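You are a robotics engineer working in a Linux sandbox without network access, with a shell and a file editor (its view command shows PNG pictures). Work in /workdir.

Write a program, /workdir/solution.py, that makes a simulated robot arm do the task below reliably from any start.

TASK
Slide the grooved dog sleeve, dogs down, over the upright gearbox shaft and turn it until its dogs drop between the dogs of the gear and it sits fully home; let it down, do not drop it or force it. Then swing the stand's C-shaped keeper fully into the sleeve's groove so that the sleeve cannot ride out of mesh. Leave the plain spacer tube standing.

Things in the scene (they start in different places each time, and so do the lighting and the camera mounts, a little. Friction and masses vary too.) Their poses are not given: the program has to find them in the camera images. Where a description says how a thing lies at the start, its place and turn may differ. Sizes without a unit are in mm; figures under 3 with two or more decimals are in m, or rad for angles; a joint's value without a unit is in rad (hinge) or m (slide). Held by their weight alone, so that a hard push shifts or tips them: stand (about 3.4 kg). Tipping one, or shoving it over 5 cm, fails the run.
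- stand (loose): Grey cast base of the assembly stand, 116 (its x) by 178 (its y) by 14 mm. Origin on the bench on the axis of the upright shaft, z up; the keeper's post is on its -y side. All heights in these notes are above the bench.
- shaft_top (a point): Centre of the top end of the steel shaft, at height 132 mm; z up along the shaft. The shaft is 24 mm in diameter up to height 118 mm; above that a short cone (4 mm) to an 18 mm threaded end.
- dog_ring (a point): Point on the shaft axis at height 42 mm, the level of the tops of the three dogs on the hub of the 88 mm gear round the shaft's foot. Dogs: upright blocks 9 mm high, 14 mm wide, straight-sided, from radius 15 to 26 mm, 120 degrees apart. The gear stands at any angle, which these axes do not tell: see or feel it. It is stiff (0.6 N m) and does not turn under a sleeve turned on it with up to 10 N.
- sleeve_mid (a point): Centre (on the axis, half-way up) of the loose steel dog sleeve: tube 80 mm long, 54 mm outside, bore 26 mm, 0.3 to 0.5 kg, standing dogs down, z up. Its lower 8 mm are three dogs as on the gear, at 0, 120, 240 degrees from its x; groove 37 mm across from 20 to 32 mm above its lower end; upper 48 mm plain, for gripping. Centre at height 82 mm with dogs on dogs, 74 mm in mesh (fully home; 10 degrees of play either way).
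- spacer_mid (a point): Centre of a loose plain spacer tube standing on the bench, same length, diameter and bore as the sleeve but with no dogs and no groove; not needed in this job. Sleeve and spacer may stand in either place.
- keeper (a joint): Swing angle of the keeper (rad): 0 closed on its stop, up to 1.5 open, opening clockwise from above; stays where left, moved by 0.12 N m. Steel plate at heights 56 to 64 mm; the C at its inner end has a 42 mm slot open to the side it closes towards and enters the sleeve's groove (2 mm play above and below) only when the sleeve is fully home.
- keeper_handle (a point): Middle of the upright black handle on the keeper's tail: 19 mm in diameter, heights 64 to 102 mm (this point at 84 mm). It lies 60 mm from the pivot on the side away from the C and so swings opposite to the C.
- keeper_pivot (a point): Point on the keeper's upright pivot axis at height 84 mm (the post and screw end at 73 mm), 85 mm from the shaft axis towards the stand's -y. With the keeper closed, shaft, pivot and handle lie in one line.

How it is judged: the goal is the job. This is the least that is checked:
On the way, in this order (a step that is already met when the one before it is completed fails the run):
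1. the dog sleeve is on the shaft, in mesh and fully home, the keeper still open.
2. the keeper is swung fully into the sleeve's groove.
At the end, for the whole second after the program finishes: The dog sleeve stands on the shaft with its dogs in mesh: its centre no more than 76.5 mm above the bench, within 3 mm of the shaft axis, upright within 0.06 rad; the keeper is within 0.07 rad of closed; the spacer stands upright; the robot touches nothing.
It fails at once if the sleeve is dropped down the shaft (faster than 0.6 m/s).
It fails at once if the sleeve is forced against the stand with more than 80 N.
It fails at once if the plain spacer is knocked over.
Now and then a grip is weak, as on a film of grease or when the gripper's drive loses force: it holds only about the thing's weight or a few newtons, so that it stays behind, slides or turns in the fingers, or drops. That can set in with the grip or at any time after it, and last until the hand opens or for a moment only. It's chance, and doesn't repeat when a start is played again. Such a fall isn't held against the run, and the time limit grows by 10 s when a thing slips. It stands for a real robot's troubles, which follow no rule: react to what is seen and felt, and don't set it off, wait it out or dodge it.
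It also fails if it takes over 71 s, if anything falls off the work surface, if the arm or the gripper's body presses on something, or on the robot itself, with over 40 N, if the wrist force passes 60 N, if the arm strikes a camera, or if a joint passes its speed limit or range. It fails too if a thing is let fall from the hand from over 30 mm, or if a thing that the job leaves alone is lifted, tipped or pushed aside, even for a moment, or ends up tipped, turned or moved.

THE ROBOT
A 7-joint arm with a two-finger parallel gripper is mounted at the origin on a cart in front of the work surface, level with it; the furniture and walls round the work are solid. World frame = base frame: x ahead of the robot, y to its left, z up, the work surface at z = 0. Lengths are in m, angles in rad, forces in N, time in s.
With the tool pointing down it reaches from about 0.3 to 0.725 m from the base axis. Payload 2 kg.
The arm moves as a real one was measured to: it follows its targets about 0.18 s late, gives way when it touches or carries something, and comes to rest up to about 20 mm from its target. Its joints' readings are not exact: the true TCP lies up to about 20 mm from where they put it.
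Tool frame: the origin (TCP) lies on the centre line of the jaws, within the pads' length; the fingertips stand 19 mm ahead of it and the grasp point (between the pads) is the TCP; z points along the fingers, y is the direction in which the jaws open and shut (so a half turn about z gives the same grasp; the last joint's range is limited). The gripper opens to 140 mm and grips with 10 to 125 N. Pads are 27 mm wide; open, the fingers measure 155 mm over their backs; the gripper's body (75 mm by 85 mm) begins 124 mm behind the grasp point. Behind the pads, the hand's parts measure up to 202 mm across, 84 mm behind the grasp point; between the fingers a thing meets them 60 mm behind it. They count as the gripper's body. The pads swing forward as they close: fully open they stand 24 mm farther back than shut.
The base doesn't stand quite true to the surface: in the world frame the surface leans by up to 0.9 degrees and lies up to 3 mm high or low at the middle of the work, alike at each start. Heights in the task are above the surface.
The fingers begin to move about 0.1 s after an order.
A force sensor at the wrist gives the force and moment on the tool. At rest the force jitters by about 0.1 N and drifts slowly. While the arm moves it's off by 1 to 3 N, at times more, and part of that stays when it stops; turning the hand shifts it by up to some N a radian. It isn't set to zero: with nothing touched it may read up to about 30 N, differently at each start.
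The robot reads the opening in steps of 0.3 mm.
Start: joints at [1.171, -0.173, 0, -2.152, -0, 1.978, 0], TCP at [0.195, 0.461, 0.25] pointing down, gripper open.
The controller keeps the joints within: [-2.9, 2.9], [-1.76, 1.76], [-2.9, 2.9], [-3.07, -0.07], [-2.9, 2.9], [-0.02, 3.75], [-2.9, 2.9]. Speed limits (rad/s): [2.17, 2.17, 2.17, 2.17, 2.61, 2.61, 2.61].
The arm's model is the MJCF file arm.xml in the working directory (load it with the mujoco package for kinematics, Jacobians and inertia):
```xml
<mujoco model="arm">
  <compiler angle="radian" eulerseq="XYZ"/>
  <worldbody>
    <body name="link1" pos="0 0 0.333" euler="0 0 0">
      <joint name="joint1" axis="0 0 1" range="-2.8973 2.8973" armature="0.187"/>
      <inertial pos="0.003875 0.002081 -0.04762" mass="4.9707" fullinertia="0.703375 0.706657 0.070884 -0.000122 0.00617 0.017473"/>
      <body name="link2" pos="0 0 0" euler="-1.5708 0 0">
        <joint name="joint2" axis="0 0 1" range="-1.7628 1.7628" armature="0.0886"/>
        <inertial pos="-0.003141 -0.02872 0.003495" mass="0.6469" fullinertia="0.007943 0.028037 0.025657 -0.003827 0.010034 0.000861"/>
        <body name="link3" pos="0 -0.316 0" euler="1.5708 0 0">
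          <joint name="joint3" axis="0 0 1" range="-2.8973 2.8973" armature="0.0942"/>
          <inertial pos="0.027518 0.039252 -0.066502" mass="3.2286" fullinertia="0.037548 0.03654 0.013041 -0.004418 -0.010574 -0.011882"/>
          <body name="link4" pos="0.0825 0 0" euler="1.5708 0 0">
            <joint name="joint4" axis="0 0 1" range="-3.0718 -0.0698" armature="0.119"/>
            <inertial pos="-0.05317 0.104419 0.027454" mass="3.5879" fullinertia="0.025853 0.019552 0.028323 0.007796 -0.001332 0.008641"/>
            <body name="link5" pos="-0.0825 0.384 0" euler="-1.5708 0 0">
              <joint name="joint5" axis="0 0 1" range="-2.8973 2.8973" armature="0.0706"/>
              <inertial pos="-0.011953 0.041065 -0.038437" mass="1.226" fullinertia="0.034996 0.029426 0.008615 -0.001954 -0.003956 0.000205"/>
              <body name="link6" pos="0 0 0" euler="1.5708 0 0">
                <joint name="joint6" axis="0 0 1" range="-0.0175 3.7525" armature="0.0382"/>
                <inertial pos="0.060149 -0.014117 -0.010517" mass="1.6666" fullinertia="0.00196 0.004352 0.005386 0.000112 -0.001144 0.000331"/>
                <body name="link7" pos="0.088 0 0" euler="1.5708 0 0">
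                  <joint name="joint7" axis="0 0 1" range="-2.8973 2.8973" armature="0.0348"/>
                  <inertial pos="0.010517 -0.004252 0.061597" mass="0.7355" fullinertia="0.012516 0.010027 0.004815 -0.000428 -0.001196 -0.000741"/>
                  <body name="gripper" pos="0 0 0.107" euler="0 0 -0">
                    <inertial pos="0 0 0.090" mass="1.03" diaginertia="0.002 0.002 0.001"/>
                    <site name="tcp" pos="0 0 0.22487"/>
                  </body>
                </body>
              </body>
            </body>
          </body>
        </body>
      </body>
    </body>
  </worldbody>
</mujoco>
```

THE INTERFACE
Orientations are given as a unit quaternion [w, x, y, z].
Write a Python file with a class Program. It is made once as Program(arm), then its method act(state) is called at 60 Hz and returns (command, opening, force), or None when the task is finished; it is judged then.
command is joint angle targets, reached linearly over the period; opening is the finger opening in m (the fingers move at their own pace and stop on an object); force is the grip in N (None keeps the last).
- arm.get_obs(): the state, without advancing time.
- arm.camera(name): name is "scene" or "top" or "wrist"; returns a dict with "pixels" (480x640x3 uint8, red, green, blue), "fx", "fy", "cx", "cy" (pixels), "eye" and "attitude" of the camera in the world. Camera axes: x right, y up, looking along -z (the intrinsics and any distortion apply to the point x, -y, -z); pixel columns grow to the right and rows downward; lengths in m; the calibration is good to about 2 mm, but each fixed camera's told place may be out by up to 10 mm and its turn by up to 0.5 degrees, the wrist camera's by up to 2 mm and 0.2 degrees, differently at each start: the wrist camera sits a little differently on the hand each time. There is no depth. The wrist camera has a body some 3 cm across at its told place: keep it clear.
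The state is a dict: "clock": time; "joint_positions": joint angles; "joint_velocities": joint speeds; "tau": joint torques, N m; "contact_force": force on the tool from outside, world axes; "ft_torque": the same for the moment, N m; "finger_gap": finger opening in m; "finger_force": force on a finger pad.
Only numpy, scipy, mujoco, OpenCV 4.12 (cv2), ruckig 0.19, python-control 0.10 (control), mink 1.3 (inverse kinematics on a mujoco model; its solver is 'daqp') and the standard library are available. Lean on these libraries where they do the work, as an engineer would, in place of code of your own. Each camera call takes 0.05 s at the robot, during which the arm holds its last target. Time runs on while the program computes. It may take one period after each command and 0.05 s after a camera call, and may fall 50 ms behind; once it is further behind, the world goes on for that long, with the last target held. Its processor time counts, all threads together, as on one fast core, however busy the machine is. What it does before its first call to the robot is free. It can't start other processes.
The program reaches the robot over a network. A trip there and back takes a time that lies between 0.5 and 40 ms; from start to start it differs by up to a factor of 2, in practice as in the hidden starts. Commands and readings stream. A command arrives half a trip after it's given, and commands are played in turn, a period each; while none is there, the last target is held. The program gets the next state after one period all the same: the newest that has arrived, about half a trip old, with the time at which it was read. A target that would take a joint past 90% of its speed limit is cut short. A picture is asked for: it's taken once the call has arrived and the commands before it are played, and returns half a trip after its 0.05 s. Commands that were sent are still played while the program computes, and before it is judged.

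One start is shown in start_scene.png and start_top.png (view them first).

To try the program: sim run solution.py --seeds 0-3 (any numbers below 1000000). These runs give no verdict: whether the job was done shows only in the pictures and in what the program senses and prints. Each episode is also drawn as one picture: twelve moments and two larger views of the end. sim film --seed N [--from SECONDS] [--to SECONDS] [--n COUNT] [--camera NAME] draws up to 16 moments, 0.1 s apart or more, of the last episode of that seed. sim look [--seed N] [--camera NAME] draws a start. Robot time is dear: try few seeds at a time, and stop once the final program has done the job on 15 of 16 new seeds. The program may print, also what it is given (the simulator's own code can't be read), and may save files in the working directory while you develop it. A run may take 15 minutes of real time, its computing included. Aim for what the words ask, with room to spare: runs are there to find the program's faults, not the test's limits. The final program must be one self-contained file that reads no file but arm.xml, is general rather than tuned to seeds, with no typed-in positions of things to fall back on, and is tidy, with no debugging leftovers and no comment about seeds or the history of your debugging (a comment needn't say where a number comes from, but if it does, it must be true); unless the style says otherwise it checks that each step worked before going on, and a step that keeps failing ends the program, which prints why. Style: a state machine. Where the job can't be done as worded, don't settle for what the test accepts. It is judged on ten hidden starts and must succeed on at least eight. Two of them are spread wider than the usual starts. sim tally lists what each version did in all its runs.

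```bash
cd /workdir; ls -la; sim --help; nproc; python3 -V
```

View /workdir/start_scene.png

View /workdir/start_top.png

```text
total 900
drwxr-xr-x  3 agent agent   4096 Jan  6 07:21 .
drwxr-xr-x 23 root  root    4096 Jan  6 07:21 ..
-rw-r--r--  1 agent agent   2537 Jan  1  1970 arm.xml
drwxr-xr-x  2 agent agent   4096 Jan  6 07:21 pics
-rw-r--r--  1 agent agent 490777 Jan  1  1970 start_scene.png
-rw-r--r--  1 agent agent 410426 Jan  1  1970 start_top.png
usage: sim [-h] {run,look,film,tally} ...

positional arguments:
  {run,look,film,tally}

options:
  -h, --help            show this help message and exit
4
Python 3.13.15
```

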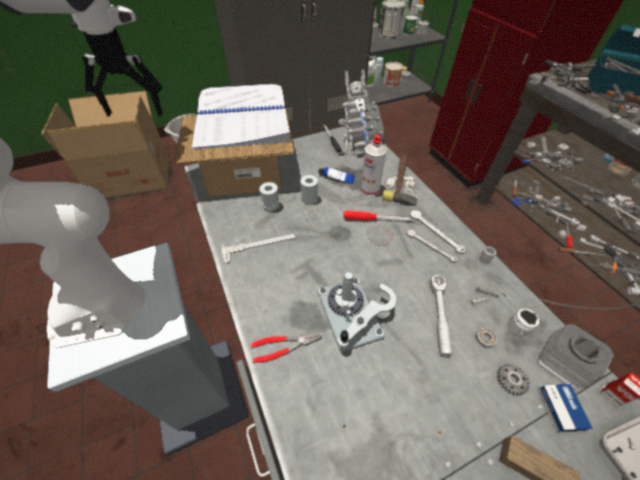

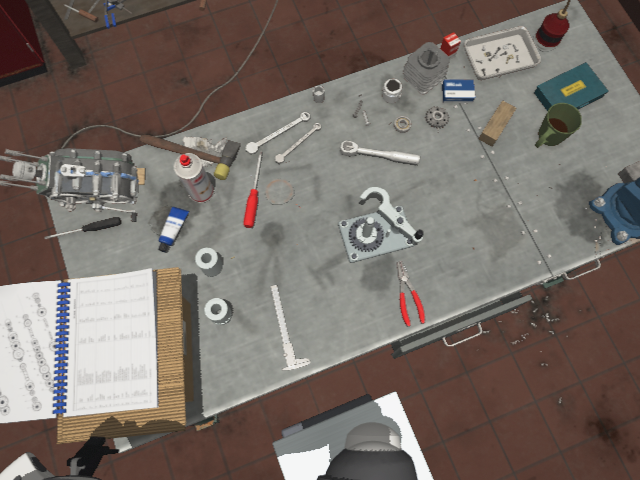

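```bash
cd /workdir; sim run --help; sim look --help; sim film --help; sim tally; for s in 0 1 2; do sim look --seed $s; done; ls pics
```

```text
usage: sim run [-h] [--seeds SEEDS] [--film] program

positional arguments:
  program

options:
  -h, --help     show this help message and exit
  --seeds SEEDS
  --film
usage: sim look [-h] [--seed SEED] [--camera CAMERA]

options:
  -h, --help       show this help message and exit
  --seed SEED
  --camera CAMERA
usage: sim film [-h] [--seed SEED] [--from START] [--to STOP] [--n N]
                [--camera CAMERA]

options:
  -h, --help       show this help message and exit
  --seed SEED
  --from START
  --to STOP
  --n N
  --camera CAMERA
no runs yet
picture: /workdir/pics/look_1.png
picture: /workdir/pics/look_2.png
picture: /workdir/pics/look_3.png
look_1.png
look_2.png
look_3.png
```

View /workdir/pics/look_1.png

View /workdir/pics/look_2.png

View /workdir/pics/look_3.png

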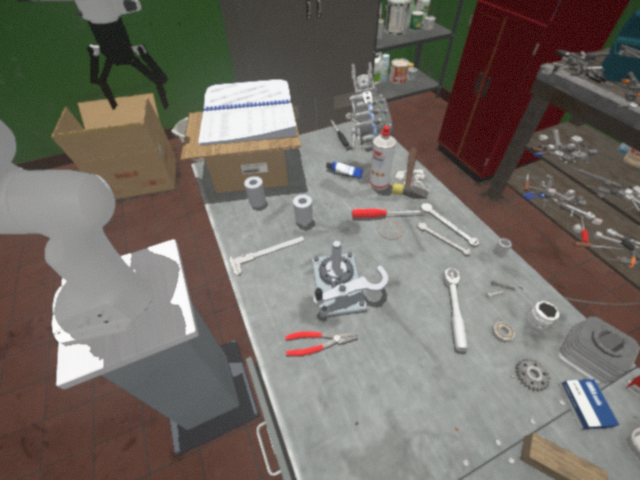

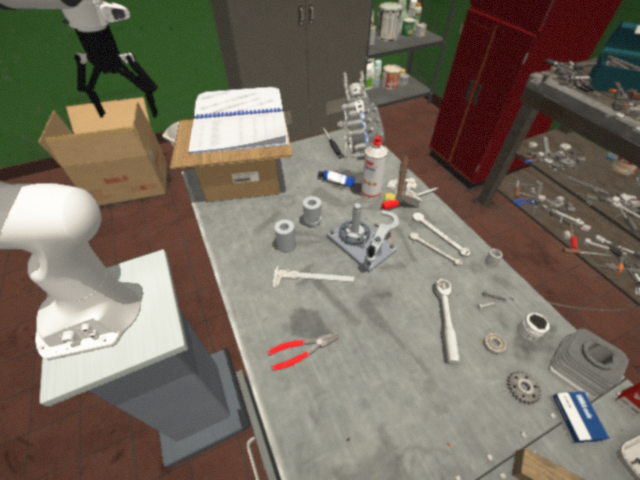

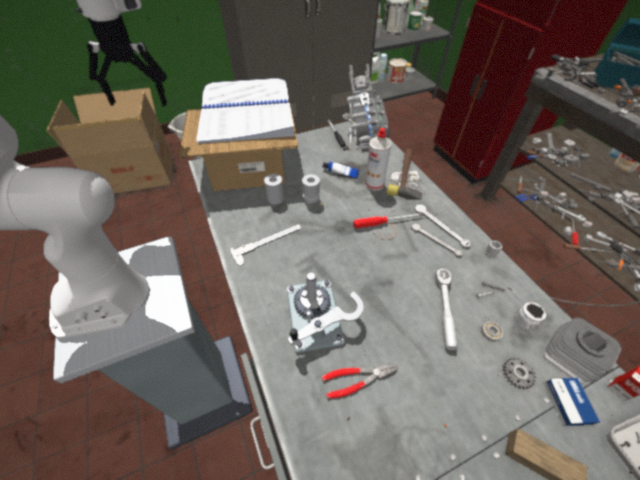

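```bash
cd /workdir; for s in 0 1 2 3 4 5 6 7 8 9 10 11; do sim look --seed $s --camera top; done; sim look --seed 0 --camera wrist; python3 -c "
import cv2,numpy as np
im=[cv2.imread(f'pics/look_{i}.png') for i in range(4,16)]
print(im[0].shape)
im=[i[100:420,130:530] for i in im]
cv2.imwrite('m.png',np.vstack([np.hstack(im[i:i+4]) for i in (0,4,8)]))"
```

View /workdir/m.png

View /workdir/pics/look_16.png

```text
picture: /workdir/pics/look_4.png
picture: /workdir/pics/look_5.png
picture: /workdir/pics/look_6.png
picture: /workdir/pics/look_7.png
picture: /workdir/pics/look_8.png
picture: /workdir/pics/look_9.png
picture: /workdir/pics/look_10.png
picture: /workdir/pics/look_11.png
picture: /workdir/pics/look_12.png
picture: /workdir/pics/look_13.png
picture: /workdir/pics/look_14.png
picture: /workdir/pics/look_15.png
picture: /workdir/pics/look_16.png
(480, 640, 3)
```

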